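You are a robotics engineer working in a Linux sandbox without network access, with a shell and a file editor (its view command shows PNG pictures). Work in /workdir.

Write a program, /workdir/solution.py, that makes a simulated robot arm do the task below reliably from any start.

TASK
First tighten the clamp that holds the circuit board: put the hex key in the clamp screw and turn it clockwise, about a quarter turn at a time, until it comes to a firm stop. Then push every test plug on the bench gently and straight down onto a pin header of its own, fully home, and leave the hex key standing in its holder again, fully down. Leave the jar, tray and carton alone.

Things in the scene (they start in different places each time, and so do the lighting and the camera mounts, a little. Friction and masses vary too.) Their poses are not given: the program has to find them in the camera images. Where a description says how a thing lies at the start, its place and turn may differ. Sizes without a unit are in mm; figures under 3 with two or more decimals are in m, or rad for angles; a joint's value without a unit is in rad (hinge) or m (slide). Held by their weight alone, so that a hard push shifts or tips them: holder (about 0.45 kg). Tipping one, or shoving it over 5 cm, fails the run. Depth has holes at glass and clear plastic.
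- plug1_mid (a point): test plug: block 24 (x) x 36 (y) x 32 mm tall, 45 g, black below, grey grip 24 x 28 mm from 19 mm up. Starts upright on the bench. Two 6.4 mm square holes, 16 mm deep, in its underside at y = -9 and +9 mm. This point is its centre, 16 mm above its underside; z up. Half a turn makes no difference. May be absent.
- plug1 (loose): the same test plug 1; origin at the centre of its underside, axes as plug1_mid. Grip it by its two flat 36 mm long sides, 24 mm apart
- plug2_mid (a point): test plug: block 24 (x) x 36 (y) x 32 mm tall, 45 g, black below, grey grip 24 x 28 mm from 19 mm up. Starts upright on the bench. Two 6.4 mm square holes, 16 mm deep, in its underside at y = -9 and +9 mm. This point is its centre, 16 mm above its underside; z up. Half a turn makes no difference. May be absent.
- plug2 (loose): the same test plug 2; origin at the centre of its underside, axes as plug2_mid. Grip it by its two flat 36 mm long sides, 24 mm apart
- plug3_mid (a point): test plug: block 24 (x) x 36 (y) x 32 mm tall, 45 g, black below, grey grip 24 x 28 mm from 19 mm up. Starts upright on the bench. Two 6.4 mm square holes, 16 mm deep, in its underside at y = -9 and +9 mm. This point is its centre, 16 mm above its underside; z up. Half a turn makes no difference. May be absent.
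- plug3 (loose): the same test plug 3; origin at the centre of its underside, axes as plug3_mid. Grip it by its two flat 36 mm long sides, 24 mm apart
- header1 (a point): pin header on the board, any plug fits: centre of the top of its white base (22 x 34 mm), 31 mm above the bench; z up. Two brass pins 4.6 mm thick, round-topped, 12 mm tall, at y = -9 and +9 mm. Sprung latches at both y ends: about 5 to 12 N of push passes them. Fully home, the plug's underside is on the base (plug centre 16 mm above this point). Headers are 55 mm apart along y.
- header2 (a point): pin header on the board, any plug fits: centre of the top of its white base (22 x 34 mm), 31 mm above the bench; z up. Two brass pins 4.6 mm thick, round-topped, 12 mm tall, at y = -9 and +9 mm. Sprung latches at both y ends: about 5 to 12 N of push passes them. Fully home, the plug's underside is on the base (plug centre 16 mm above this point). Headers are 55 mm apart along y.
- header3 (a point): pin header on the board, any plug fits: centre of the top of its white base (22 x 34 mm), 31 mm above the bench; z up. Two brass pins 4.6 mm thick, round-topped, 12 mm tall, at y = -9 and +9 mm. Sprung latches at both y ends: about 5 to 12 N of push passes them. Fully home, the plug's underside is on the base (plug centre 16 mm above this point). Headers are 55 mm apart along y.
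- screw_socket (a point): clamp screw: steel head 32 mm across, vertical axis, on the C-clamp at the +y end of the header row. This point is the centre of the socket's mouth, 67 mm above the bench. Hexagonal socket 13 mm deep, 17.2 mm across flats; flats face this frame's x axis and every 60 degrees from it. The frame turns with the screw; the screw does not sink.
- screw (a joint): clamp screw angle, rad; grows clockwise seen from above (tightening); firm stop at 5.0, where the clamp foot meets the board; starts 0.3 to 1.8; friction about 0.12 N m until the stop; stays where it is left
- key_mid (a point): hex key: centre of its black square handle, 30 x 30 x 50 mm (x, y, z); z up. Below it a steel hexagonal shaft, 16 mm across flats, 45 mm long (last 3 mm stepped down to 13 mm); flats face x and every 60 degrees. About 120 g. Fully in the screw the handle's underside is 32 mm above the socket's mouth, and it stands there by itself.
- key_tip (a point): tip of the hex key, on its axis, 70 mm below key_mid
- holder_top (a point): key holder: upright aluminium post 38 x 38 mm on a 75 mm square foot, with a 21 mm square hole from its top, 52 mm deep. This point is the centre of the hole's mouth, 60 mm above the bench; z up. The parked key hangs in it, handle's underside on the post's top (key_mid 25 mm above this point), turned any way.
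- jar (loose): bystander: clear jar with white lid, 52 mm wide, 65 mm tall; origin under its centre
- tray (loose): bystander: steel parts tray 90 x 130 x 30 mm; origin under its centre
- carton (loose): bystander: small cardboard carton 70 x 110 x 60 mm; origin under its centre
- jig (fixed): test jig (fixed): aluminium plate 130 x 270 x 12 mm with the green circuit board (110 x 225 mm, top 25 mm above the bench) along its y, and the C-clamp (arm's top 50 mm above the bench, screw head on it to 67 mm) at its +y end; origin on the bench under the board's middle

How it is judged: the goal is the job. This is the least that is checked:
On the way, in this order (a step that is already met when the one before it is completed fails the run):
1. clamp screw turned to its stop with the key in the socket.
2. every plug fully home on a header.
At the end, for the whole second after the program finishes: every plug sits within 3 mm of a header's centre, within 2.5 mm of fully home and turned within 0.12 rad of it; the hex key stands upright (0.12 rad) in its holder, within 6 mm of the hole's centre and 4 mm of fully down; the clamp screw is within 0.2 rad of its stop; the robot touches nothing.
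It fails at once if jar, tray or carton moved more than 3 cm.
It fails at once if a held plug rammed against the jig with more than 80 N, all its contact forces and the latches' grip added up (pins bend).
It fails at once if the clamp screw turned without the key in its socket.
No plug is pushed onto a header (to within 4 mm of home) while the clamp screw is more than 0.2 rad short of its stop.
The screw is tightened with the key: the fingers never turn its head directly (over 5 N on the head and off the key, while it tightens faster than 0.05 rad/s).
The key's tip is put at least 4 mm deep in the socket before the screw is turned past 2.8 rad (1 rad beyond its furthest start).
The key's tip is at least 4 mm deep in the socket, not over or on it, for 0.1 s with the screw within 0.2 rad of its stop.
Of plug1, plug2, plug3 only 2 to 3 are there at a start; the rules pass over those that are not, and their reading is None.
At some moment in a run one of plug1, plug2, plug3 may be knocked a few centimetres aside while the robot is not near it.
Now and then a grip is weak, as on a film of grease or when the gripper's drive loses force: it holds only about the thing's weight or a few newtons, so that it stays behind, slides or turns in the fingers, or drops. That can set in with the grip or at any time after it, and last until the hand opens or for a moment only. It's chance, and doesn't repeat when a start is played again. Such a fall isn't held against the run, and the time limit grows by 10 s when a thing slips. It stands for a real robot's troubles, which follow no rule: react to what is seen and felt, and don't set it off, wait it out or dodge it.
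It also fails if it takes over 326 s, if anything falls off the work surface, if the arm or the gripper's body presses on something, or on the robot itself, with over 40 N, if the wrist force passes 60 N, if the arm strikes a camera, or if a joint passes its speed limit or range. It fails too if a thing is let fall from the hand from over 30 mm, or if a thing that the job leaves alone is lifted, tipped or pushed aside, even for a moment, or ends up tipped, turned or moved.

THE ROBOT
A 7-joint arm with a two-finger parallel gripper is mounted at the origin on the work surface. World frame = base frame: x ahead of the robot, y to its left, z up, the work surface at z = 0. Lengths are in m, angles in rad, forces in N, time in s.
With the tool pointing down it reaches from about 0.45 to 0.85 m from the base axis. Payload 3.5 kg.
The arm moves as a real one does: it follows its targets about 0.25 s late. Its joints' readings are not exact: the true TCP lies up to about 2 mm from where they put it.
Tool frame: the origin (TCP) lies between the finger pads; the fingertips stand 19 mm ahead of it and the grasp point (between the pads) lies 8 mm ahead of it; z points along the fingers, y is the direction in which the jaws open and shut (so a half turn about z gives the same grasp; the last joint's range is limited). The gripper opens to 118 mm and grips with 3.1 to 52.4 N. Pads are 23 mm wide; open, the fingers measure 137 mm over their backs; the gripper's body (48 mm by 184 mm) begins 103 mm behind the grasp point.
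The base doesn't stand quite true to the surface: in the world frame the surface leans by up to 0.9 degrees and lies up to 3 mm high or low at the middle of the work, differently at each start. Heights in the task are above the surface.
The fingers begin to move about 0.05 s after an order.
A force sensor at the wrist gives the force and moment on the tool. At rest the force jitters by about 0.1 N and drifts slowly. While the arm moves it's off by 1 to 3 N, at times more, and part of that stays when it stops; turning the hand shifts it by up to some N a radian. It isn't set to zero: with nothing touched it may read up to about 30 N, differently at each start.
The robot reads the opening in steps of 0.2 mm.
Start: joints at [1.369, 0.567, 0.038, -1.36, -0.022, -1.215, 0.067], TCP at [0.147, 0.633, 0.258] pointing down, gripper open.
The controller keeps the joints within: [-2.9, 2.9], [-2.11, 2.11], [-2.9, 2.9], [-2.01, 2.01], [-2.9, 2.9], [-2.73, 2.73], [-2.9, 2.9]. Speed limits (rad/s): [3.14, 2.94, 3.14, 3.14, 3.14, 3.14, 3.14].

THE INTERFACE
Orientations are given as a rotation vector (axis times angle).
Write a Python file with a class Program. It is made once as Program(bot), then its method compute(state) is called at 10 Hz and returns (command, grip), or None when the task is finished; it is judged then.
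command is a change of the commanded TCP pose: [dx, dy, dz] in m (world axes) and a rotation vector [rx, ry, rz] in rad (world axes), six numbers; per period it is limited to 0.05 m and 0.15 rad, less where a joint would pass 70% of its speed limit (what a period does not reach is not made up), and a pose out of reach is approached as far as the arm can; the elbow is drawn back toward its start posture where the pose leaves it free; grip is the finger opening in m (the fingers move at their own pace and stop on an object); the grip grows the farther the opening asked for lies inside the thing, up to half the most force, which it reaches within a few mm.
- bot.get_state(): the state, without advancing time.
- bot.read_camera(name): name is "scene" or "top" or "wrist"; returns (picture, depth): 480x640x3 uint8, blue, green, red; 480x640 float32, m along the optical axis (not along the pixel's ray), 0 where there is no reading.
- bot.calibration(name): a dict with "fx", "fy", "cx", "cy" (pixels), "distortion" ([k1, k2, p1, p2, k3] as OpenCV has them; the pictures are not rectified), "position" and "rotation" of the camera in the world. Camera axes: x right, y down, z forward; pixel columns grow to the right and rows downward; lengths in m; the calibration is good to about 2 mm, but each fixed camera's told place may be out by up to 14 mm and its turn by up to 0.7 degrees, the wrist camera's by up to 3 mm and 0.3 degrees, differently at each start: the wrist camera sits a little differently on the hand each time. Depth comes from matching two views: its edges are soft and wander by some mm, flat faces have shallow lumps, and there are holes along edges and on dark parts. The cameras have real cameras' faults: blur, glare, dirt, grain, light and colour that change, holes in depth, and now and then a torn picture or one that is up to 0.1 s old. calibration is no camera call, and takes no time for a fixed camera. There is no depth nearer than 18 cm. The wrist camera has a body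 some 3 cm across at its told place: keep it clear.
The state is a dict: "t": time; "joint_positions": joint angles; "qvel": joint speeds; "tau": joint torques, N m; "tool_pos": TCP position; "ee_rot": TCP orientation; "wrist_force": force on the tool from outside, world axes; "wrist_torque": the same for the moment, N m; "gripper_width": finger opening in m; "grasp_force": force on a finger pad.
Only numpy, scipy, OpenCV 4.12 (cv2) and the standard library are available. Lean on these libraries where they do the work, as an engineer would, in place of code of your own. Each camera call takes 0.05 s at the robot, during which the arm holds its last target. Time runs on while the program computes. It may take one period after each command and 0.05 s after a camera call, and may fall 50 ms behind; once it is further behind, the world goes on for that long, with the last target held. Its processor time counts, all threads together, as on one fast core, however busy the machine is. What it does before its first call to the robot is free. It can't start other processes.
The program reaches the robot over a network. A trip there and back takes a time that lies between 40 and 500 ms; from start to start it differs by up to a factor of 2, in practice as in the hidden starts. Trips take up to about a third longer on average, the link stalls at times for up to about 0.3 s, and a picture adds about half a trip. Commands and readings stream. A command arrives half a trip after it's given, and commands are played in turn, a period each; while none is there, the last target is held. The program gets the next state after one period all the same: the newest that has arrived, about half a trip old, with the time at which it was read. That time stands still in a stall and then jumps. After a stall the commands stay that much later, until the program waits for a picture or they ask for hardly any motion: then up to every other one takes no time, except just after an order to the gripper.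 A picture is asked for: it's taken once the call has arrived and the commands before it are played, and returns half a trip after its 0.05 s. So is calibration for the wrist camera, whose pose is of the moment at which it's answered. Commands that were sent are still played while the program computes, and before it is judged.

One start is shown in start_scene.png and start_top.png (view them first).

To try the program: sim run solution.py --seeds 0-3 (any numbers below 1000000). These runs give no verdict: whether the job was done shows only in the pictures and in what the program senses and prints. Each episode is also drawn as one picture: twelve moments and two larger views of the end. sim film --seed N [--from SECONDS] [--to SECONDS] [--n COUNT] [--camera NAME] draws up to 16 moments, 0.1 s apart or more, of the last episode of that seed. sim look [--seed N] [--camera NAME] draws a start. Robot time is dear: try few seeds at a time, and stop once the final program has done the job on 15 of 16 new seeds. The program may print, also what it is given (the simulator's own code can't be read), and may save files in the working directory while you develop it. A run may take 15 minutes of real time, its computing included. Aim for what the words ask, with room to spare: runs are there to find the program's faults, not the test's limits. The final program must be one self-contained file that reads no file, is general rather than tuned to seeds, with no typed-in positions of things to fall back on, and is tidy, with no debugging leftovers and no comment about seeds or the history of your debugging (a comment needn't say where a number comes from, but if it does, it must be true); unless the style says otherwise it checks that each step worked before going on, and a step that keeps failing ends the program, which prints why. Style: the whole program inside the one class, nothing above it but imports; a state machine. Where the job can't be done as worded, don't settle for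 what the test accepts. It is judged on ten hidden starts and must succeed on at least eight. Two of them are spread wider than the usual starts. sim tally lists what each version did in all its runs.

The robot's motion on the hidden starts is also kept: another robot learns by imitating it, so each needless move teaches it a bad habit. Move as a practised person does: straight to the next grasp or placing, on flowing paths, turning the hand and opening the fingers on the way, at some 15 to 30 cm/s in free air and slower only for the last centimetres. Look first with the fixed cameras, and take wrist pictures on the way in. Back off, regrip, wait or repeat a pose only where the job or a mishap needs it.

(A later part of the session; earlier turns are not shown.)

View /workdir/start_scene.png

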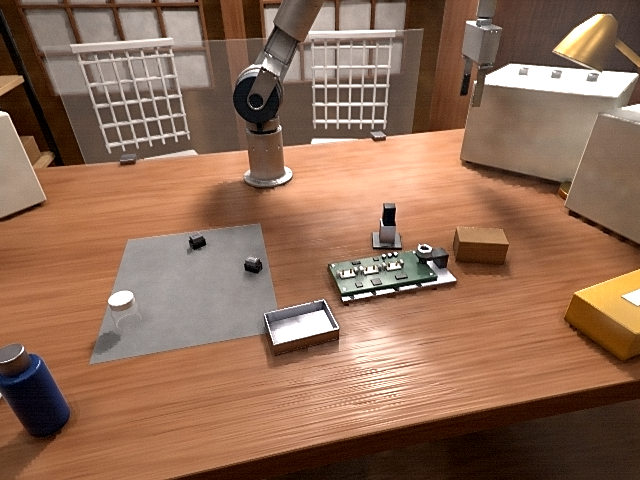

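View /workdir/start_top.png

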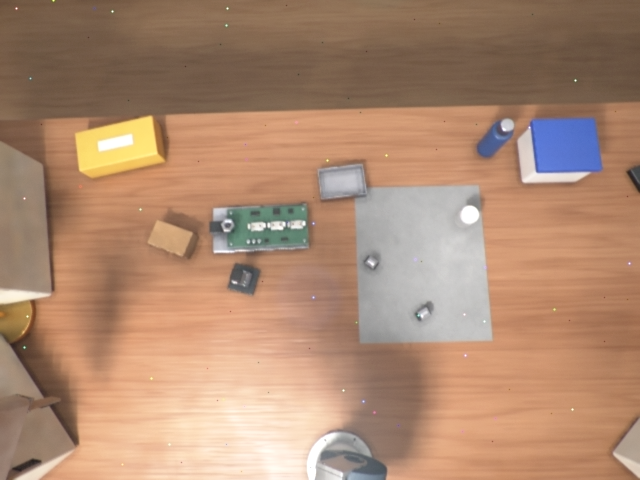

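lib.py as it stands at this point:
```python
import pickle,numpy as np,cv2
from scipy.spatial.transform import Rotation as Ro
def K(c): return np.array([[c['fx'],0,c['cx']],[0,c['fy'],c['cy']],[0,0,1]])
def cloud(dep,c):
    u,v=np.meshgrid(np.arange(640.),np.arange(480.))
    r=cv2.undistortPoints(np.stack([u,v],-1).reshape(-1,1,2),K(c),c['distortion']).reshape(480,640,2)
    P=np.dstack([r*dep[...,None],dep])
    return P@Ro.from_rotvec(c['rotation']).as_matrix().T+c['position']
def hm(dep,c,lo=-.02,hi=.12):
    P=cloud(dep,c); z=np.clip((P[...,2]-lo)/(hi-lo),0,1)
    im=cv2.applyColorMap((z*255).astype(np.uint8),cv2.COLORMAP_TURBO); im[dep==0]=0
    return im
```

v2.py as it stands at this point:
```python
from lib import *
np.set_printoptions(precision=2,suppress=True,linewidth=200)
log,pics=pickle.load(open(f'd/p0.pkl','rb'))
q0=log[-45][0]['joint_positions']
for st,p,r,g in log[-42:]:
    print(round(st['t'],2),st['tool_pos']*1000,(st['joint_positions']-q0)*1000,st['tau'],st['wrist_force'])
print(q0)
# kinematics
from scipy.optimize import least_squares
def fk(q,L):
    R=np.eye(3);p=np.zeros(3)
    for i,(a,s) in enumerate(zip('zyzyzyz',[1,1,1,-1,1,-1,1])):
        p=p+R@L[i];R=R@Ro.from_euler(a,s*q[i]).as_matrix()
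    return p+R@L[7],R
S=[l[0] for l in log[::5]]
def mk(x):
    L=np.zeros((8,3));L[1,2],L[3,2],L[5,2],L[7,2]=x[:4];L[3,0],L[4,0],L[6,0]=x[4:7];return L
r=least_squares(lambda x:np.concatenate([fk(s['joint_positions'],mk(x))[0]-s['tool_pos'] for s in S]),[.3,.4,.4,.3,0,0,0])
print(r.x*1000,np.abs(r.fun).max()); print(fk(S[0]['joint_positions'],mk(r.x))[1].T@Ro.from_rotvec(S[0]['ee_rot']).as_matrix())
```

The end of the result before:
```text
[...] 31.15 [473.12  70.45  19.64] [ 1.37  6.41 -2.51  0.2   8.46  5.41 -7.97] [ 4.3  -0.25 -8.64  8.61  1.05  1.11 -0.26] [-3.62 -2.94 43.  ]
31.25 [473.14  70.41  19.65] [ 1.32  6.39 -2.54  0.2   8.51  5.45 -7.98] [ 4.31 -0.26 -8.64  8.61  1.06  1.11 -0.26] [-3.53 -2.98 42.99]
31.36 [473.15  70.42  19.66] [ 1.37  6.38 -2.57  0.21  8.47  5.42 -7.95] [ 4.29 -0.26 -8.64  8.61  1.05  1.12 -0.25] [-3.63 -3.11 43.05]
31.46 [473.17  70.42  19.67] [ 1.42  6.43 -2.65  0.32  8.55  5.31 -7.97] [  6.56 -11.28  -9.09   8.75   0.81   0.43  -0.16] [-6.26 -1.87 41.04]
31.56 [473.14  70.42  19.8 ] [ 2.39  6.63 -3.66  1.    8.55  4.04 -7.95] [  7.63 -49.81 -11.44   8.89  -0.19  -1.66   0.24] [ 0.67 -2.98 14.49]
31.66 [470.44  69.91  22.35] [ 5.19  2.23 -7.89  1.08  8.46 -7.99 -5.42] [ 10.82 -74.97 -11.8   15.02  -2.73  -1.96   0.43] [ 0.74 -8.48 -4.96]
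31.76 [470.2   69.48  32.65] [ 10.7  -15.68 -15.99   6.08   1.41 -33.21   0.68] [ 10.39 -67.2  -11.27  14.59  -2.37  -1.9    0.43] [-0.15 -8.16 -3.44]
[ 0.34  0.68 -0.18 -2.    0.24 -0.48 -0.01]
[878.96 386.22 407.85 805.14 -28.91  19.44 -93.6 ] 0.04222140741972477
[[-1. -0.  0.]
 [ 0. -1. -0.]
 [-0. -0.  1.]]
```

```bash
cd /workdir; cat > kin.py <<'E'
from lib import *
import itertools
np.set_printoptions(precision=4,suppress=True,linewidth=200)
log,pics=pickle.load(open(f'd/p0.pkl','rb'))
S=[l[0] for l in log[::3]]
Q=np.array([s['joint_positions'] for s in S]);P=np.array([s['tool_pos'] for s in S]);RR=Ro.from_rotvec([s['ee_rot'] for s in S])
def chain(q,sg):
    R=Ro.identity(len(q));out=[R]
    for i,a in enumerate('zyzyzyz'):
        R=R*Ro.from_euler(a,sg[i]*q[:,i]);out.append(R)
    return out
best=[]
for sg in itertools.product([1,-1],repeat=7):
    E=chain(Q,sg)[-1].inv()*RR
    best.append(((E*E.mean().inv()).magnitude().max(),sg))
best.sort();print(best[:3]);sg=best[0][1]
C=chain(Q,sg)
for cols in ([(i,k) for i in range(8) for k in range(3)],[(1,2),(3,2),(5,2),(7,2)],[(1,2),(3,2),(5,2),(7,2),(1,0),(3,0),(4,0),(6,0)]):
    A=np.stack([C[i].as_matrix()[:,:,k].ravel() for i,k in cols],1)
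    x=np.linalg.lstsq(A,P.ravel(),rcond=1e-6)[0];print(x,np.abs(A@x-P.ravel()).max())
for l in log[195:280:6]: print(l[0]['tool_pos'],l[0]['joint_positions'])
E
python3 kin.py
```

```text
[(np.float64(1.6316053027249967e-15), (1, 1, 1, -1, 1, -1, 1)), (np.float64(0.013881147315073134), (1, -1, 1, 1, 1, 1, 1)), (np.float64(0.3614473163343899), (1, 1, 1, -1, -1, -1, 1))]
[-0.     -0.      0.1415  0.      0.0413  0.1415  0.      0.0413  0.2572 -0.     -0.0346  0.2572  0.     -0.0346  0.1973 -0.     -0.023   0.1973  0.     -0.0229  0.1604 -0.      0.      0.1604] 1.6653345369377348e-15
[2.3032 0.4289 0.4481 2.2298] 0.04397375278503107
[ 1.228   0.5058  0.4076  1.2304 -0.091   0.0014  0.0207 -0.0882] 0.042902081913862855
[0.4731 0.0705 0.0342] [ 0.3379  0.6501 -0.1715 -1.9999  0.2136 -0.5071  0.0138]
[0.4731 0.0705 0.0324] [ 0.3386  0.6539 -0.1726 -2.      0.2175 -0.5036  0.0101]
[0.4732 0.0705 0.0306] [ 0.3392  0.6578 -0.1737 -2.      0.2215 -0.5     0.0065]
[0.4731 0.0705 0.0288] [ 0.3398  0.6617 -0.1747 -2.0002  0.2253 -0.4965  0.0027]
[0.4731 0.0705 0.027 ] [ 0.3403  0.6655 -0.1757 -2.0002  0.2292 -0.493  -0.0008]
[0.4732 0.0705 0.0253] [ 0.3408  0.6693 -0.1765 -2.0003  0.233  -0.4895 -0.0044]
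[0.4732 0.0705 0.0234] [ 0.3412  0.6731 -0.1773 -2.0003  0.2368 -0.4861 -0.0079]
[0.4731 0.0705 0.0216] [ 0.3417  0.677  -0.178  -2.0004  0.2406 -0.4826 -0.0114]
[0.4732 0.0705 0.0199] [ 0.342   0.6806 -0.1787 -2.0004  0.2442 -0.4793 -0.0148]
[0.4731 0.0704 0.0198] [ 0.3428  0.6812 -0.1801 -2.0003  0.247  -0.4788 -0.0175]
[0.4732 0.0704 0.0198] [ 0.3428  0.6812 -0.1802 -2.0003  0.2471 -0.4788 -0.0176]
[0.4731 0.0704 0.0197] [ 0.3428  0.6814 -0.1802 -2.0003  0.2471 -0.4789 -0.0176]
[0.4731 0.0704 0.0197] [ 0.3428  0.6815 -0.1802 -2.0002  0.2472 -0.4789 -0.0177]
[0.4731 0.0704 0.0197] [ 0.3428  0.6815 -0.1802 -2.0002  0.2472 -0.4789 -0.0177]
```

```bash
cd /workdir; cat > v2.py <<'E'
from lib import *
np.set_printoptions(precision=2,suppress=True,linewidth=200)
rows=[]
for i in [0,1,2,3]:
    D=pickle.load(open(f'd/s{i}.pkl','rb'));(im,dep),c=D['wrist'];st=D['st']
    R=Ro.from_rotvec(st['ee_rot']).as_matrix()
    P=(cloud(dep,c)-st['tool_pos'])@R
    d=cv2.applyColorMap((np.clip((dep-.175)/.04,0,1)*255).astype(np.uint8),cv2.COLORMAP_TURBO);d[dep==0]=0
    g=(255*(im/255.)**.6).astype(np.uint8)
    z=lambda a,x,k:cv2.resize(a[268:348,x:x+80],None,fx=6,fy=6,interpolation=k)
    rows.append(np.hstack([z(g,150,2),z(d,150,0),z(g,475,2),z(d,475,0)]))
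cv2.imwrite('o.png',np.vstack(rows))
for i in range(12):
    D=pickle.load(open(f'd/s{i}.pkl','rb'));(im,dep),c=D['wrist'];st=D['st']
    R=Ro.from_rotvec(st['ee_rot']).as_matrix()
    P=(cloud(dep,c)-st['tool_pos'])@R*1000
    m=cv2.erode(((dep>0)&(dep<.22)).astype(np.uint8),np.ones((3,3)))>0;m[:260]=0
    for s in (-1,1):
        q=P[m&(P[...,1]*s>0)];print(i,s,len(q),np.percentile(q,[3,50,97],axis=0).T.ravel())
E
python3 v2.py
```

View /workdir/o.png

```text
0 -1 236 [ -9.26   8.29   9.9  -65.37 -58.92 -57.56   4.44   9.13  14.  ]
0 1 603 [-10.11   1.94   9.85  59.32  60.12  66.12   3.21   9.16  14.45]
1 -1 170 [ -6.47  11.78  12.5  -66.27 -61.2  -58.16   4.87   9.43  16.5 ]
1 1 688 [-7.19  3.72 12.8  58.27 59.06 64.76  3.68 11.09 16.74]
2 -1 149 [ -1.74  10.08  11.62 -66.05 -59.74 -58.49   6.31   9.3   13.92]
2 1 514 [-8.    2.02 11.32 58.46 59.14 65.13  4.24  8.84 13.92]
3 -1 261 [ -9.04   7.46   9.79 -65.18 -59.29 -57.89   3.87   8.89  16.39]
3 1 678 [-10.9    0.26   9.23  59.12  59.93  65.43   2.7    9.85  15.5 ]
4 -1 240 [ -7.6    8.57  10.05 -68.31 -61.98 -60.3    2.85   9.28  16.76]
4 1 541 [-8.78  2.13 10.6  56.42 57.   63.41  3.54  9.02 14.4 ]
5 -1 217 [ -4.79  12.79  14.17 -65.05 -58.9  -57.37   3.92  10.35  16.9 ]
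5 1 514 [-6.23  3.97 13.52 59.51 60.15 66.34  4.86 10.66 16.07]
6 -1 154 [ -7.14   7.58  11.06 -64.57 -58.29 -57.31   3.94   9.    13.96]
6 1 287 [-8.69  5.9  11.93 58.99 59.79 65.92  4.87  9.37 12.81]
7 -1 176 [ -6.71   7.83  11.32 -66.43 -60.48 -59.18   3.39   8.87  16.35]
7 1 547 [-8.15  2.83 11.23 57.27 58.09 65.42  3.2   8.88 14.25]
8 -1 174 [ -4.16   9.56  10.51 -67.48 -60.61 -59.41   6.57  10.32  16.01]
8 1 572 [-10.17   1.04  10.54  57.6   58.48  63.84   4.34  10.33  15.22]
9 -1 231 [ -7.4    8.72  11.63 -64.24 -58.08 -57.19   4.82   9.34  15.09]
9 1 575 [-8.47  3.15 11.51 59.98 60.72 66.5   4.21  9.52 14.14]
10 -1 261 [ -9.1    7.79   9.72 -68.17 -61.99 -60.39   4.36  11.78  17.47]
10 1 694 [-9.73  1.21 10.   56.51 57.24 62.95  4.18 10.94 17.28]
11 -1 234 [ -9.4    5.21   9.3  -65.45 -58.01 -57.19   4.38   9.57  15.79]
11 1 623 [-11.16  -1.06   9.5   59.68  60.22  66.23   3.22   9.45  15.46]
```

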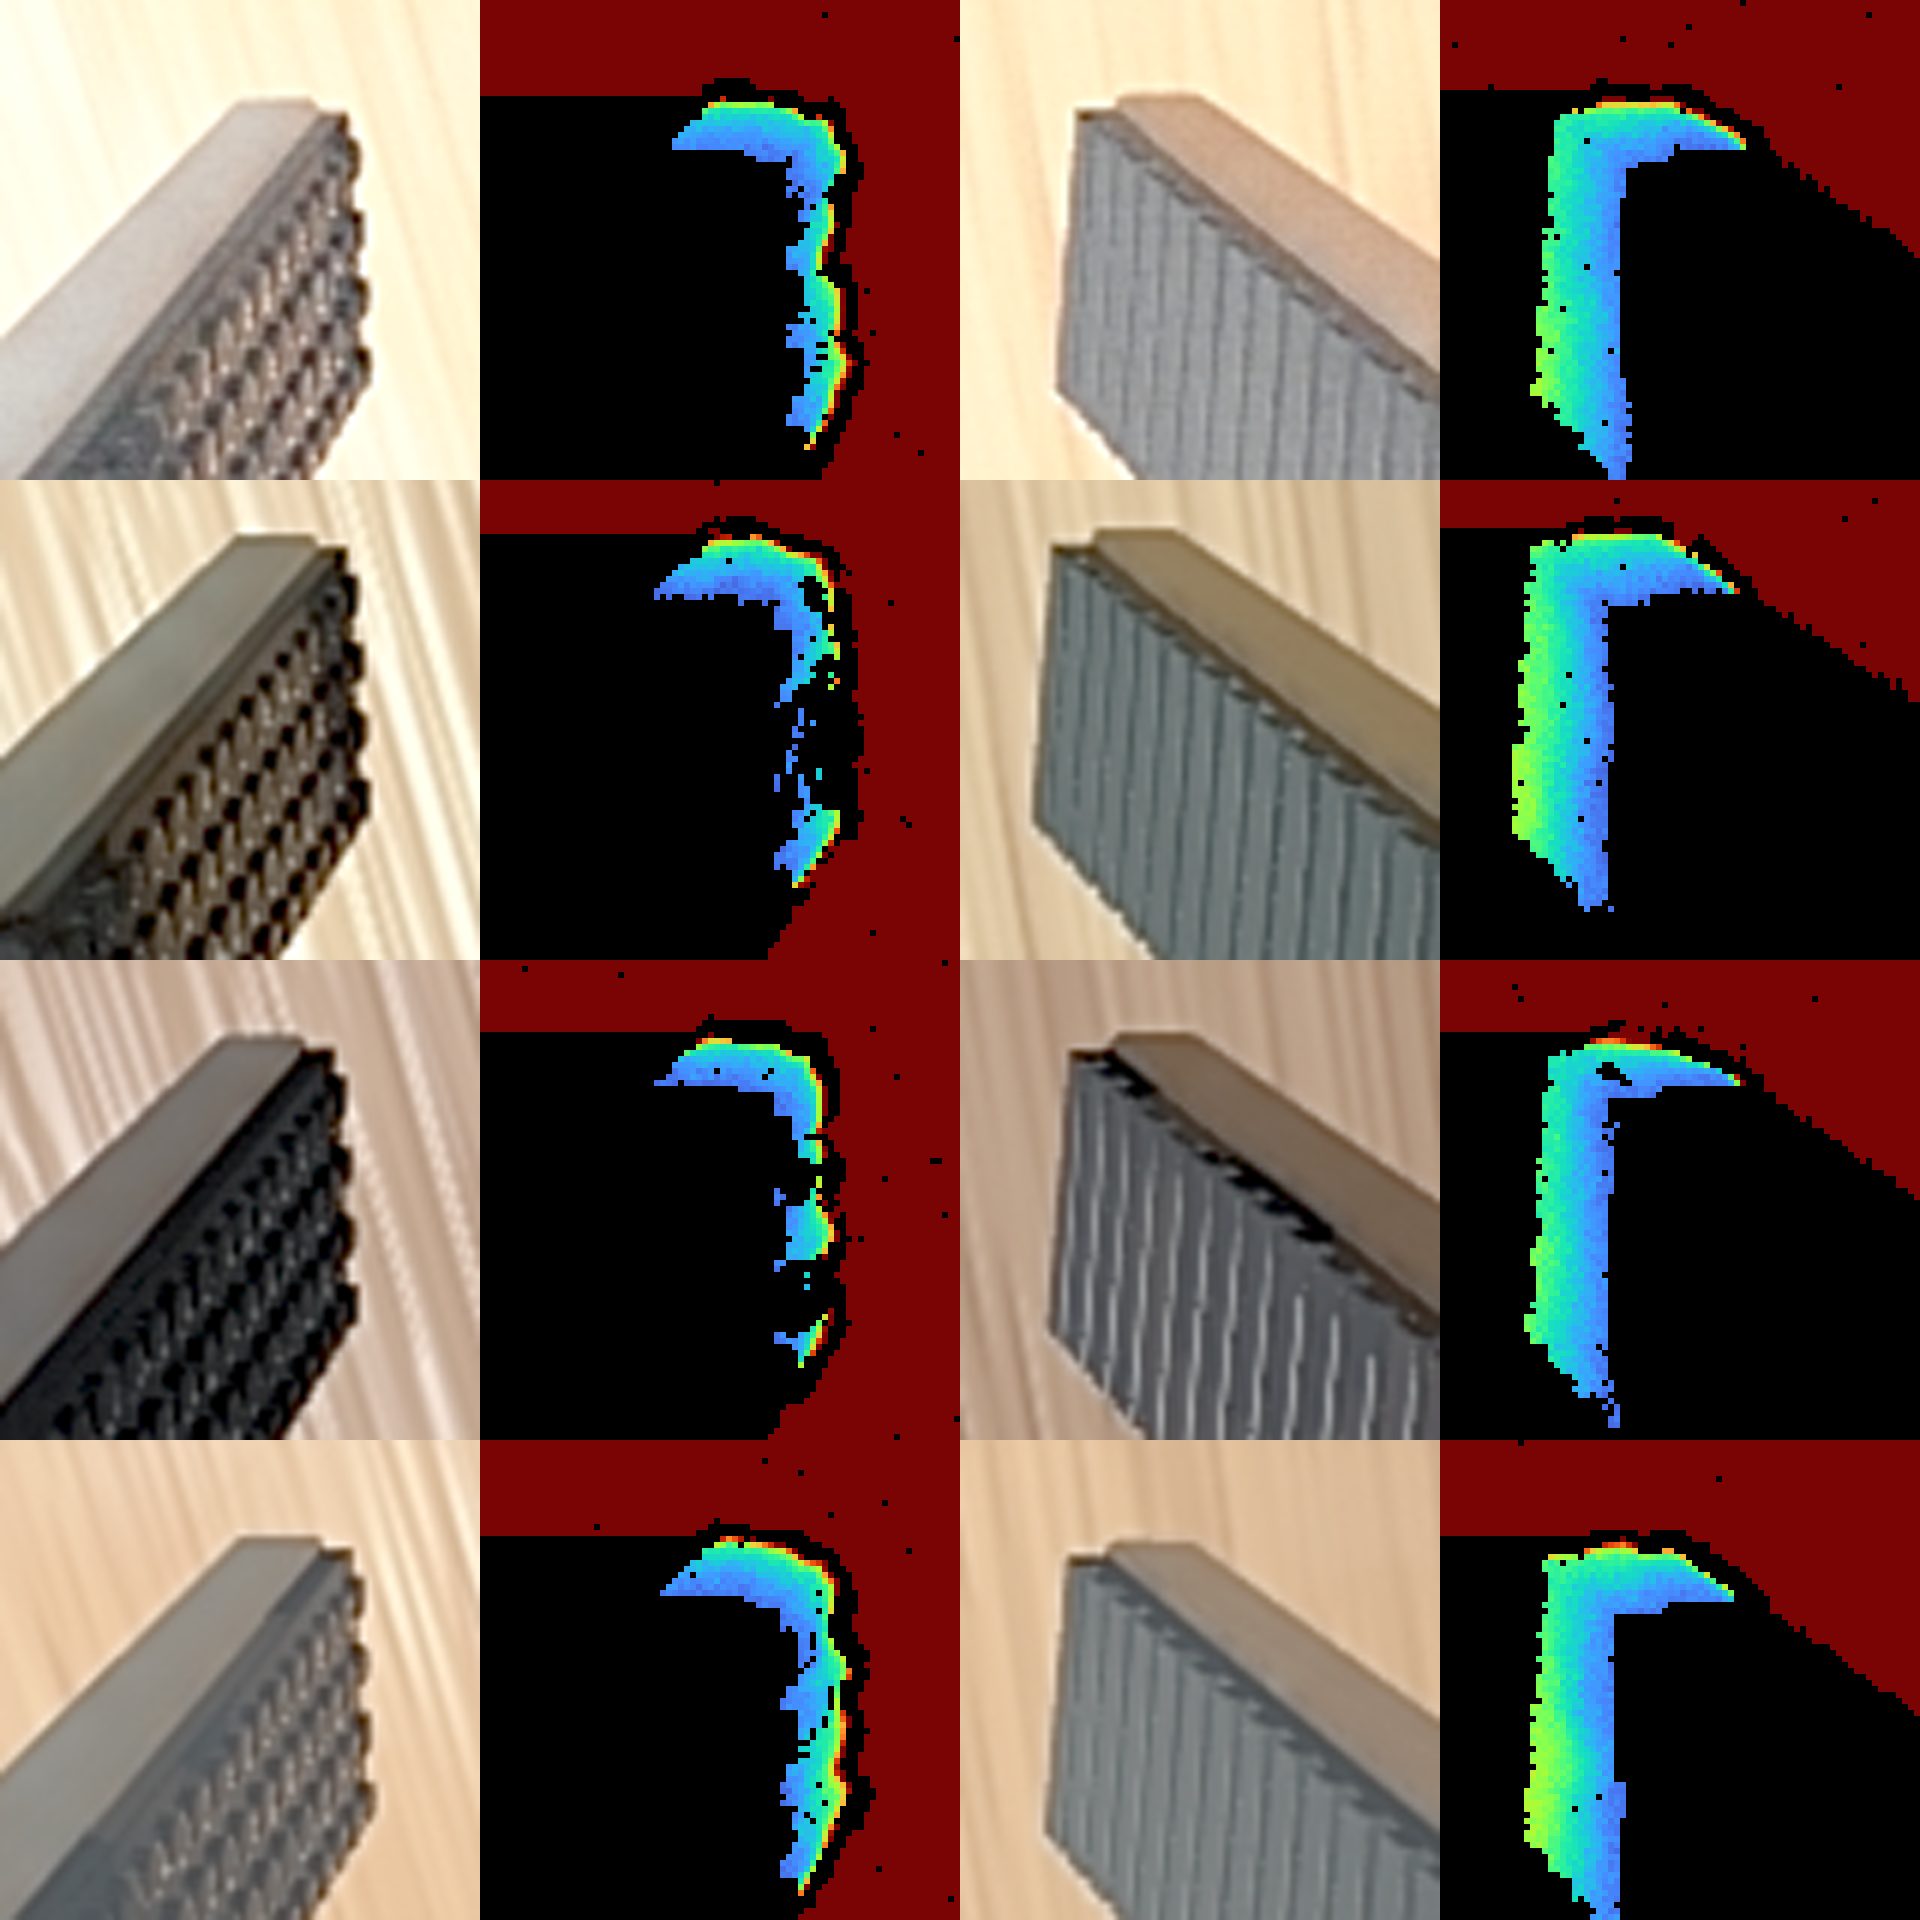

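```bash
cd /workdir; cat > fing.py <<'E'
from lib import *
from scipy.optimize import least_squares
from scipy import ndimage as ndi
np.set_printoptions(precision=2,suppress=True,linewidth=200)
data=[]
for i in range(12):
    D=pickle.load(open(f'd/s{i}.pkl','rb'));(im,dep),c=D['wrist'];st=D['st'];data.append((im,dep,c,st))
log,pics=pickle.load(open('d/p0.pkl','rb'))
for p in pics[1:]:
    st=p[3];c=p[2];R=Ro.from_rotvec(st['ee_rot']);print(R.inv().apply(c['position']-st['tool_pos'])*1000,(R.inv()*Ro.from_rotvec(c['rotation'])).as_rotvec()*1000)
st=data[0][3];c=data[0][2];R=Ro.from_rotvec(st['ee_rot']);T0=R.inv().apply(c['position']-st['tool_pos'])*1000;R0=R.inv()*Ro.from_rotvec(c['rotation'])
def proj(P,x):
    Q=(Ro.from_rotvec(x[3:]/1000)*R0).inv().apply(P.reshape(-1,3)-T0-x[:3])
    return cv2.projectPoints(Q,np.zeros(3),np.zeros(3),K(c),c['distortion'])[0].reshape(P.shape[:-1]+(2,))
def segs(g,w=59):
    a,zt,b0,y0,k2,yl,al,zr=g;S=[]
    for s,yy,aa in ((1,0,a),(-1,yl,al)):
        S+=[[(9,s*(w+yy),zt),(0,s*(w+yy),zt)],[(0,s*(w+yy),zt),(-9,s*(w+yy),zt)]]
        S+=[[(-aa,s*(w+yy),z),(-aa,s*(w+yy),z-12)] for z in (13,1,-11)]
        S+=[[(b0,s*(w+4),19),(b0,s*(w+8),19)]]
        S+=[[(b0,s*(w+y0+k2*t),19-t),(b0,s*(w+y0+k2*(t+12)),19-t-12)] for t in (3,15,27)]
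    return np.array(S,float)
def meas(im,uv,r):
    d=uv[:,1]-uv[:,0];n=np.c_[-d[:,1],d[:,0]]/np.linalg.norm(d,axis=1)[:,None]
    t=np.linspace(0,1,16);o=np.arange(-r,r+.01,.25)
    G=uv[:,0,None,None]+d[:,None,None]*t[None,:,None,None]+n[:,None,None]*o[None,None,:,None]
    I=cv2.remap(im.astype(np.float32),G.reshape(-1,len(o),2).astype(np.float32),None,cv2.INTER_LINEAR).reshape(len(uv),16,len(o),3).mean(1)
    g=np.linalg.norm(ndi.gaussian_filter1d(I,2.5,axis=1,order=1),axis=2)
    k=g.argmax(1);return uv.mean(1)+n*o[k][:,None],n,g
g=np.array([11.5,18,11,9.5,0,0,11.5,0.])
X=np.zeros((12,6))
for i,(im,dep,_,st) in enumerate(data):
    P=(cloud(dep,data[i][2])-st['tool_pos'])@Ro.from_rotvec(st['ee_rot']).as_matrix()*1000
    m=cv2.erode(((dep>0)&(dep<.22)).astype(np.uint8),np.ones((3,3)))>0;m[:260]=0
    q=P[m&(P[...,1]>0)];X[i,0]=11-np.percentile(q[:,0],97);X[i,1]=59.2-np.median(q[:,1])
for r in (6,4,3,2,2):
    M=[meas(data[i][0],proj(segs(g),X[i]),r) for i in range(12)]
    def f(v):
        S=segs(v[:8]);x=v[8:].reshape(12,6)
        return np.concatenate([((proj(S,x[i]).mean(1)-M[i][0])*M[i][1]).sum(1)/.3 for i in range(12)]+[(x/[1.5,1.5,1.5,3,3,3]).ravel(),[v[7]]])
    s=least_squares(f,np.r_[g,X.ravel()],loss='soft_l1');g=s.x[:8];X=s.x[8:].reshape(12,6);print(g,np.std(s.fun[:216])*.3)
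print(X,X.mean(0));print(s.fun[:216].reshape(12,18)*.3)
rows=[]
for i in (0,1,6):
    im=cv2.resize(data[i][0],None,fx=3,fy=3,interpolation=2)
    for a,b in proj(segs(g),X[i]): cv2.line(im,tuple(((a+.5)*3).astype(int)),tuple(((b+.5)*3).astype(int)),(0,255,0))
    rows.append(im[800:1350])
cv2.imwrite('o.png',np.vstack(rows))
E
python3 fing.py
```

View /workdir/o.png

```text
[  68.95  -10.53 -166.24] [-180.43 -180.83 1562.76]
[  69.09  -10.56 -165.42] [-181.34 -181.75 1562.67]
[  69.1   -10.54 -165.41] [-181.38 -181.73 1562.66]
[  69.09  -10.53 -165.28] [-181.58 -181.82 1562.68]
[  69.11  -10.56 -165.42] [-181.34 -181.7  1562.65]
[  69.12  -10.53 -165.42] [-181.36 -181.7  1562.73]
[  69.09  -10.52 -165.32] [-181.52 -181.61 1562.7 ]
[  69.09  -10.55 -165.39] [-181.37 -181.75 1562.68]
[  69.11  -10.55 -165.41] [-181.38 -181.67 1562.6 ]
[11.02 17.12 10.15  9.07  0.02  0.53 10.4   0.  ] 0.1663055237913982
[11.   17.14 10.2   9.08  0.02  0.53 10.37 -0.  ] 0.15482878904942166
[10.99 17.13 10.19  9.09  0.02  0.53 10.35  0.  ] 0.142330331158634
[10.99 17.19 10.21  9.07  0.02  0.55 10.4  -0.  ] 0.14176142013422438
[10.99 17.11 10.19  9.1   0.02  0.53 10.38 -0.  ] 0.14301092599300413
[[ 0.98 -1.2   0.79 -2.02  0.65  3.82]
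 [-1.25 -0.33 -2.15 -1.48 -0.04  4.13]
 [-0.74 -0.31  1.08 -0.59  0.16  2.04]
 [ 1.44 -0.67 -0.62  1.38  0.89 -0.86]
 [ 0.09  1.21  0.41 -2.82  2.67  0.  ]
 [-2.45 -0.83 -1.17  1.37 -1.88 -0.27]
 [-0.39 -0.8   2.11  0.44  0.09  3.68]
 [-0.43  0.47  0.84 -1.27 -0.16  3.74]
 [ 0.23  0.67  0.63  0.86 -0.62 -1.4 ]
 [-0.51 -1.35  0.79  0.66 -1.    1.72]
 [ 1.03  1.03 -1.52 -3.85 -0.07  1.59]
 [ 1.79 -0.94 -1.05  2.23 -0.46  0.49]] [-0.02 -0.26  0.01 -0.42  0.02  1.56]
[[-0.03 -0.01  0.28  0.31  0.34  0.03 -0.23 -0.18 -0.14 -0.01 -0.26 -0.17 -0.18 -0.18 -0.13  0.12  0.35  0.33]
 [-0.04 -0.05 -0.01 -0.03  0.2   0.03 -0.01 -0.01 -0.02  0.31 -0.19 -0.02 -0.02 -0.01  0.13  0.   -0.   -0.01]
 [-0.01 -0.01 -0.    0.    0.    0.01  0.01  0.02  0.04  0.19 -0.3  -0.01 -0.01 -0.01  0.03  0.03  0.02  0.01]
 [ 0.    0.   -0.01 -0.01 -0.02 -0.01 -0.    0.01  0.02  0.18 -0.07 -0.02 -0.02 -0.03  0.03  0.02  0.   -0.01]
 [-0.06 -0.06  0.04 -0.2  -0.18 -0.16 -0.45  0.82  0.85  0.03  0.03  0.23  0.24  0.25  0.16 -0.25 -0.26 -0.27]
 [ 0.01  0.    0.02  0.03 -0.22  0.01  0.02  0.04  0.06  0.26 -0.24  0.    0.    0.01 -0.04  0.02  0.01 -0.  ]
 [ 0.22 -0.04 -0.25  0.    0.01  0.27 -0.    0.01  0.02  0.03  0.02 -0.02 -0.01 -0.    0.14 -0.01 -0.01 -0.01]
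 [-0.01 -0.    0.01 -0.   -0.02  0.04  0.03  0.02  0.02 -0.04 -0.03 -0.   -0.   -0.01  0.03  0.04  0.03  0.02]
 [ 0.19 -0.06  0.03 -0.21  0.05  0.09  0.04  0.07 -0.16 -0.   -0.   -0.   -0.01 -0.01 -0.02  0.02  0.01 -0.01]
 [ 0.    0.   -0.01 -0.04 -0.08  0.01  0.25 -0.01 -0.03  0.05  0.05 -0.01 -0.04  0.18  0.17 -0.23 -0.01 -0.04]
 [-0.05 -0.06  0.22 -0.02 -0.   -0.   -0.04 -0.02 -0.    0.17 -0.34 -0.03  0.01  0.05 -0.   -0.    0.02  0.04]
 [ 0.2  -0.04 -0.01 -0.01 -0.01  0.28  0.    0.02 -0.21  0.17 -0.07 -0.02 -0.03 -0.04  0.06  0.03  0.01 -0.01]]
```

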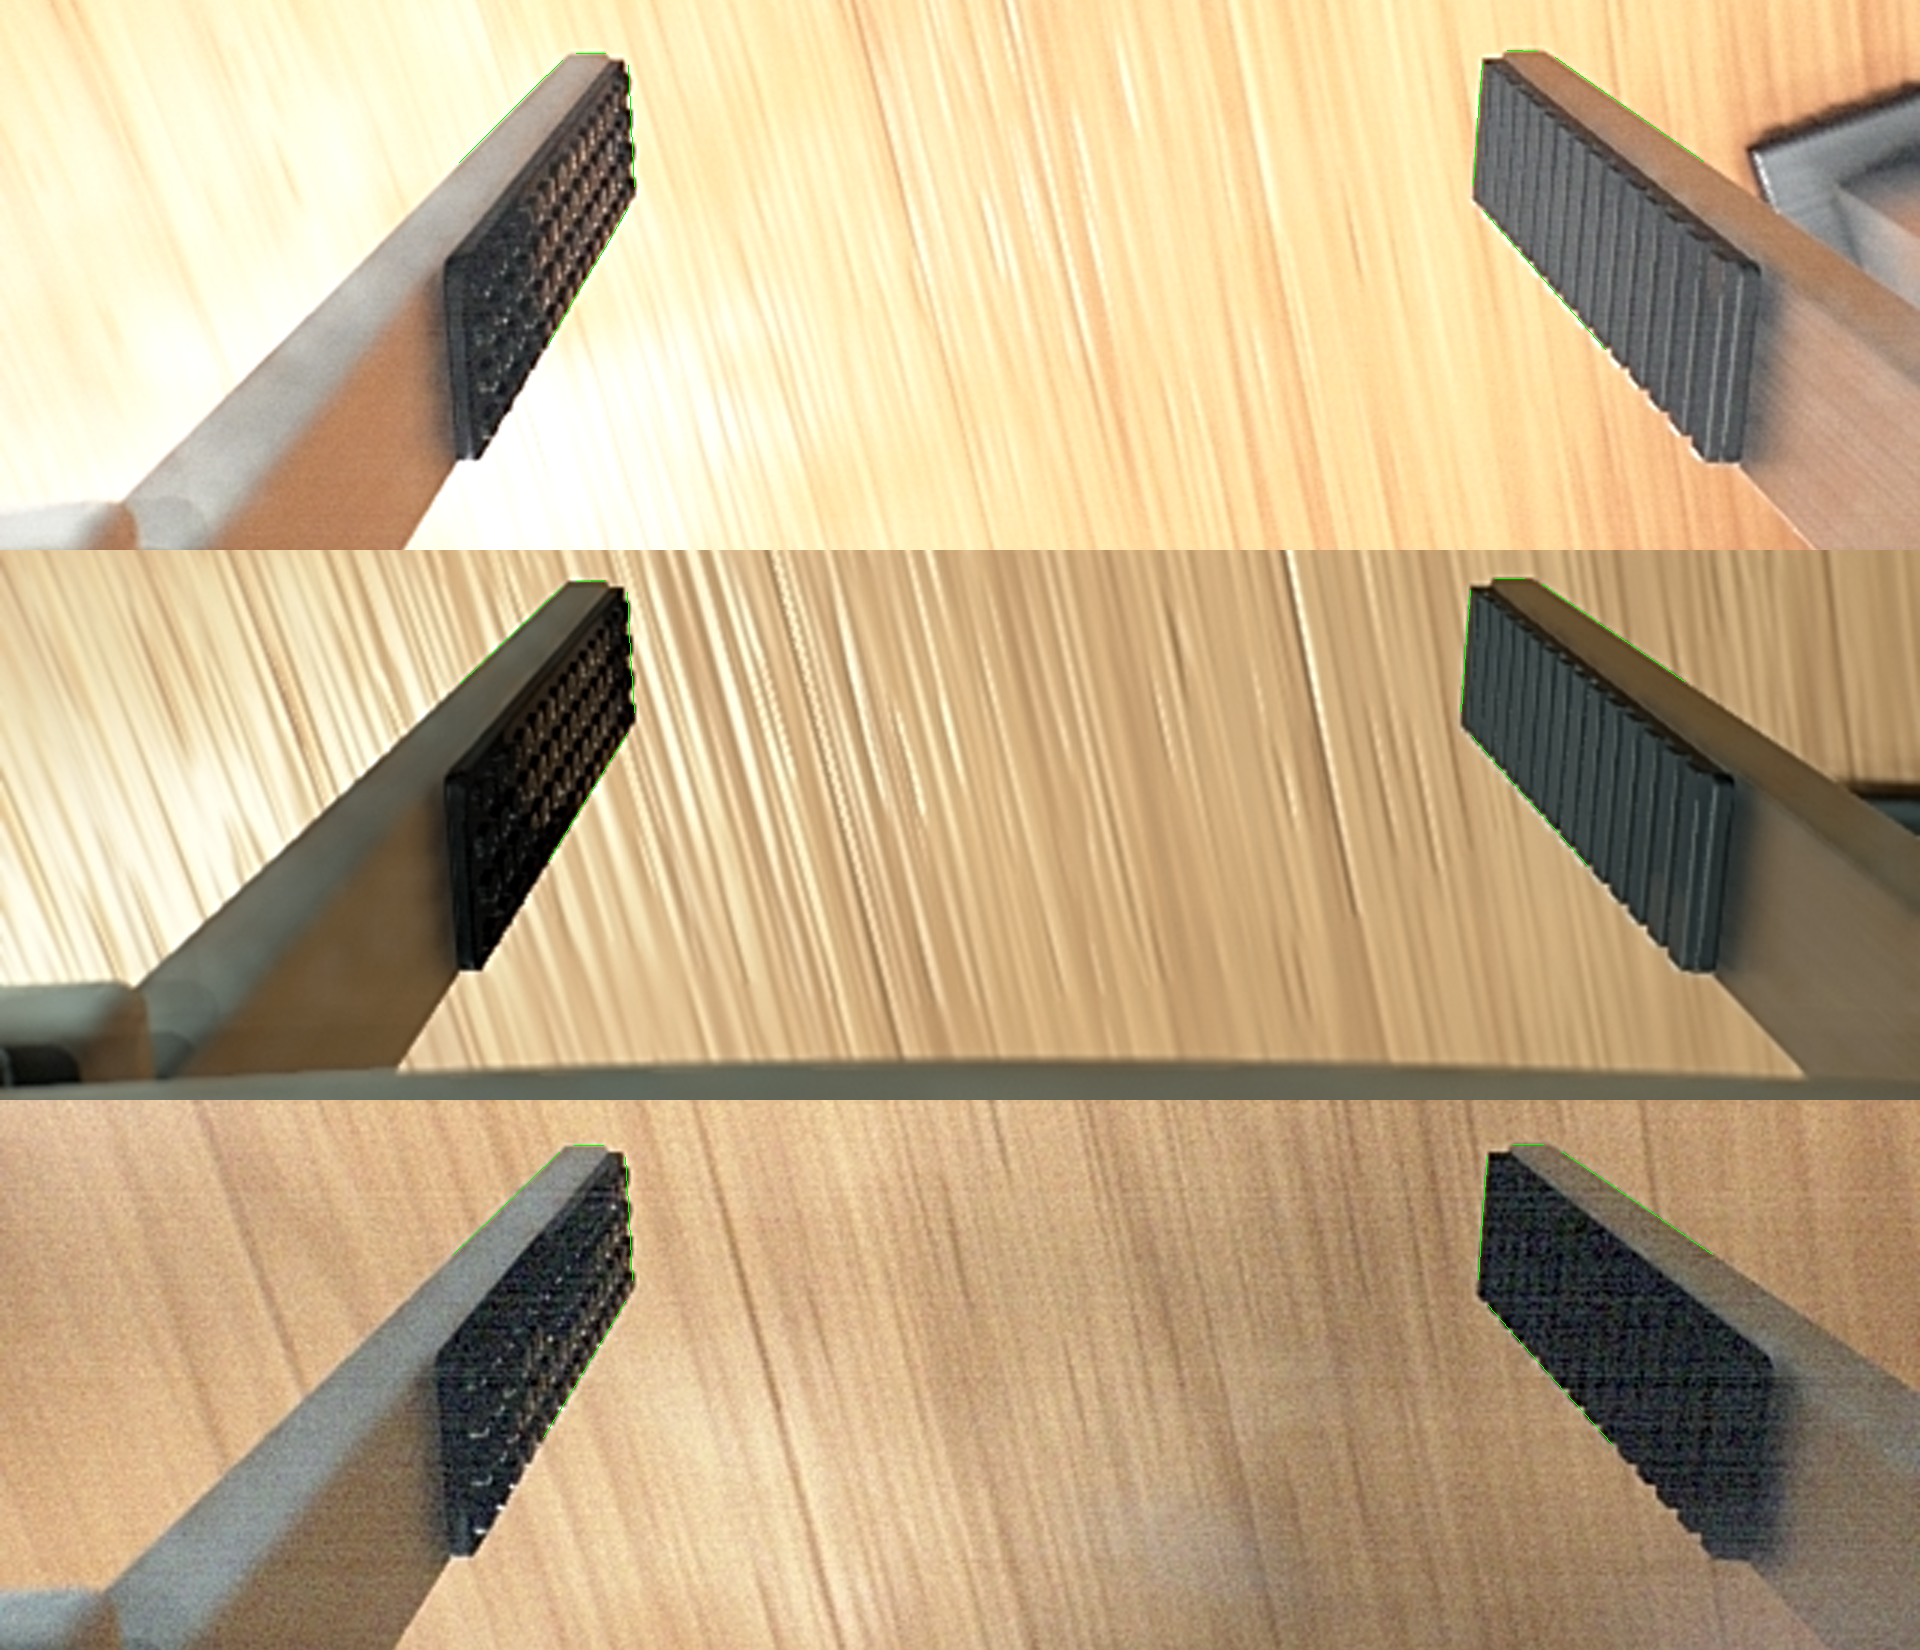

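```bash
cd /workdir; python3 - <<'E'
s=open('fing.py').read()
s=s.replace("st=data[0][3];c=data[0][2];R=","st=pics[3][3];c=pics[3][2];R=").replace("for p in pics[1:]:\n    st=p[3];c=p[2];R=Ro.from_rotvec(st['ee_rot']);print","for p in []:\n    print")
s=s.replace("a,zt,b0,y0,k2,yl,al,zr=g;S=[]","a,zt,b0,y0,k2,yl,al,zr=g;S=[];k2=0")
s=s.replace("(13,1,-11)]","(13,1,-11,-23)]").replace("(3,15,27)]","(3,15,27,39)]").replace("216","264").replace("12,18","12,22").replace("[v[7]]","[v[7],v[4]]")
open('fing.py','w').write(s)
E
python3 fing.py | head -32
cat > v2.py <<'E'
from lib import *
log,pics=pickle.load(open('d/p0.pkl','rb'))
# orthographic maps of the jig
def ortho(p,z,c0,ang,L=150,W=80,res=.25):
    (im,dep),c=p[1],p[2]
    u,v=np.meshgrid(np.arange(-L,L,res),np.arange(-W,W,res))
    P=np.dstack([c0[0]+(u*np.cos(ang)-v*np.sin(ang))/1e3,c0[1]+(u*np.sin(ang)+v*np.cos(ang))/1e3,u*0+z])
    uv=cv2.projectPoints(Ro.from_rotvec(c['rotation']).inv().apply(P.reshape(-1,3)-c['position']),np.zeros(3),np.zeros(3),K(c),c['distortion'])[0].reshape(u.shape+(2,)).astype(np.float32)
    return cv2.remap(im,uv,None,2)
for i in (4,6):
    p=pics[i];P=cloud(p[1][1],p[2]);m=p[1][1]>0.22
    h,e=np.histogram(P[m][:,2]*1000,np.arange(-5,75,1.));print([(int(a),b) for a,b in zip(e,h.tolist()) if b>150])
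ang=pics[6][5]+np.pi;c0=pics[6][4][:2]
o=np.vstack([ortho(pics[4],.067,c0,ang),ortho(pics[4],.031,c0,ang),ortho(pics[6],.031,c0,ang)])
for x in range(0,1200,40): cv2.line(o,(x,0),(x,1920),(0,0,255) if x==600 else (90,90,90))
cv2.imwrite('o.png',o)
E
python3 v2.py
```

View /workdir/o.png

```text
[10.   18.11 11.61  9.16 -0.    0.43  9.48  0.  ] 0.3072775266126441
[ 9.96 18.   11.61  9.18  0.    0.33  9.31 -0.  ] 0.3032161976007534
[ 9.92 18.06 11.69  9.15  0.    0.37  9.3  -0.  ] 0.2989733833622726
[ 9.98 18.08 11.6   9.19  0.    0.38  9.38  0.  ] 0.2970903437939607
[ 9.9  18.06 11.7   9.16  0.    0.35  9.28  0.  ] 0.2957170495749038
[[ 0.91 -1.1   0.83 -2.15  7.7   4.12]
 [-1.43 -0.24 -2.34 -1.15  7.49  3.53]
 [-0.72 -0.4   1.1  -1.24  6.78  1.6 ]
 [ 1.37 -0.5  -0.59  1.78  7.91 -0.92]
 [ 0.16  1.43  0.39 -2.55  9.01  1.  ]
 [-2.12 -0.59 -0.98  2.09  2.84 -0.09]
 [-0.31 -0.74  2.14  0.32  6.28  3.48]
 [-0.69  0.81  0.57  0.06  8.34  3.92]
 [ 0.37  0.97  0.65  1.85  5.22 -1.07]
 [-0.4  -1.13  0.76  1.43  5.05  1.69]
 [ 0.95  1.22 -1.58 -3.49  7.07  1.86]
 [ 1.65 -0.55 -1.14  3.44  6.96  1.03]] [-0.02 -0.07 -0.02  0.03  6.72  1.68]
[[ 0.12 -0.13  0.3   0.31  0.32  0.08  0.06 -0.71 -0.45 -0.18  0.09 -0.1  -0.11 -0.48 -0.24 -0.01 -0.02 -0.06  0.8   0.54  0.27 -0.25]
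 [-0.06 -0.06  0.26  0.25  0.    0.   -0.01 -0.49 -0.25 -0.    0.23  0.14 -0.1  -0.28 -0.    0.03  0.06  0.11  0.75  0.28 -0.19 -0.4 ]
 [-0.   -0.01  0.29  0.03  0.02 -0.    0.01 -0.43 -0.2   0.02  0.25  0.09 -0.15 -0.35 -0.07 -0.04  0.26  0.04  0.65  0.19 -0.02 -0.72]
 [ 0.01  0.01  0.31  0.04  0.02 -0.26  0.01 -0.44 -0.21  0.02  0.49  0.06  0.07 -0.19 -0.19  0.06  0.31  0.07  0.59  0.09 -0.15 -0.64]
 [-0.05 -0.06 -0.05 -0.04 -0.28 -0.78 -0.1  -1.06  0.7   0.96  0.96 -0.02 -0.03 -0.04  0.21  0.21  0.46  0.02  0.24 -0.01 -0.51 -0.75]
 [ 0.   -0.01  0.04  0.04 -0.22 -0.22 -0.03 -0.47  0.02  0.26  0.75  0.03  0.03 -0.25  0.03  0.05  0.08 -0.01  0.76  0.29 -0.18 -0.4 ]
 [ 0.2  -0.04  0.    0.    0.   -0.25  0.21 -0.5  -0.25  0.26  0.51  0.02  0.02 -0.21 -0.23  0.    0.48  0.12  0.59  0.32 -0.19 -0.46]
 [-0.01 -0.01  0.33  0.06  0.02 -0.26  0.07 -0.39 -0.18  0.04  0.5  -0.04 -0.02 -0.01  0.01  0.03  0.05  0.06  0.51  0.28 -0.18 -0.65]
 [ 0.22 -0.04  0.24 -0.    0.01 -0.22  0.17 -0.53 -0.27 -0.01  0.49  0.02  0.01 -0.24  0.02  0.04  0.07  0.02  0.53  0.3  -0.18 -0.66]
 [-0.    0.    0.02 -0.01 -0.04 -0.34 -0.02 -0.21  0.    0.22  0.42  0.01  0.02 -0.25 -0.   -0.01  0.23  0.05  0.54  0.29 -0.2  -0.45]
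 [-0.03 -0.04  0.27 -0.01 -0.06 -0.11  0.03 -0.45 -0.25  0.2   0.39 -0.02 -0.01 -0.27 -0.    0.02  0.29  0.03  0.51  0.28 -0.18 -0.39]
 [ 0.04  0.03  0.27  0.02  0.03 -0.21  0.15 -0.49 -0.24  0.02  0.27 -0.06  0.19 -0.26  0.01  0.03  0.05  0.09  0.76  0.28 -0.2  -0.43]]
[(-5, 198), (-4, 3591), (-3, 19299), (-2, 33572), (-1, 26879), (0, 21971), (1, 18477), (2, 12409), (3, 5108), (4, 1034), (5, 376), (6, 382), (7, 492), (8, 958), (9, 1760), (10, 2988), (11, 3957), (12, 2813), (13, 1603), (14, 603), (15, 277), (16, 252), (17, 216), (18, 243), (19, 215), (20, 241), (21, 306), (22, 863), (23, 5093), (24, 12897), (25, 13194), (26, 5712), (27, 2136), (28, 1414), (29, 1300), (30, 1953), (31, 1534), (32, 624), (33, 438), (34, 455), (35, 404), (36, 332), (37, 371), (38, 406), (39, 503), (40, 560), (41, 375), (42, 200), (43, 209), (44, 172), (45, 183), (46, 191), (47, 244), (48, 333), (49, 933), (50, 1513), (51, 697), (52, 231), (53, 294), (54, 373), (55, 309), (56, 315), (57, 812), (58, 2101), (59, 1563), (60, 381), (61, 182), (65, 212), (66, 618), (67, 664), (68, 154)]
[(-1, 344), (0, 7123), (1, 28264), (2, 30399), (3, 35723), (4, 39327), (5, 11887), (6, 1018), (7, 228), (8, 204), (9, 212), (10, 234), (11, 248), (12, 419), (13, 1167), (14, 2056), (15, 1805), (16, 798), (17, 307), (18, 267), (19, 232), (20, 240), (21, 241), (22, 257), (23, 219), (24, 233), (25, 523), (26, 4987), (27, 18290), (28, 17224), (29, 4905), (30, 2791), (31, 1994), (32, 1272), (33, 2346), (34, 1876), (35, 449), (36, 198), (37, 260), (42, 164), (43, 275), (44, 200)]
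```

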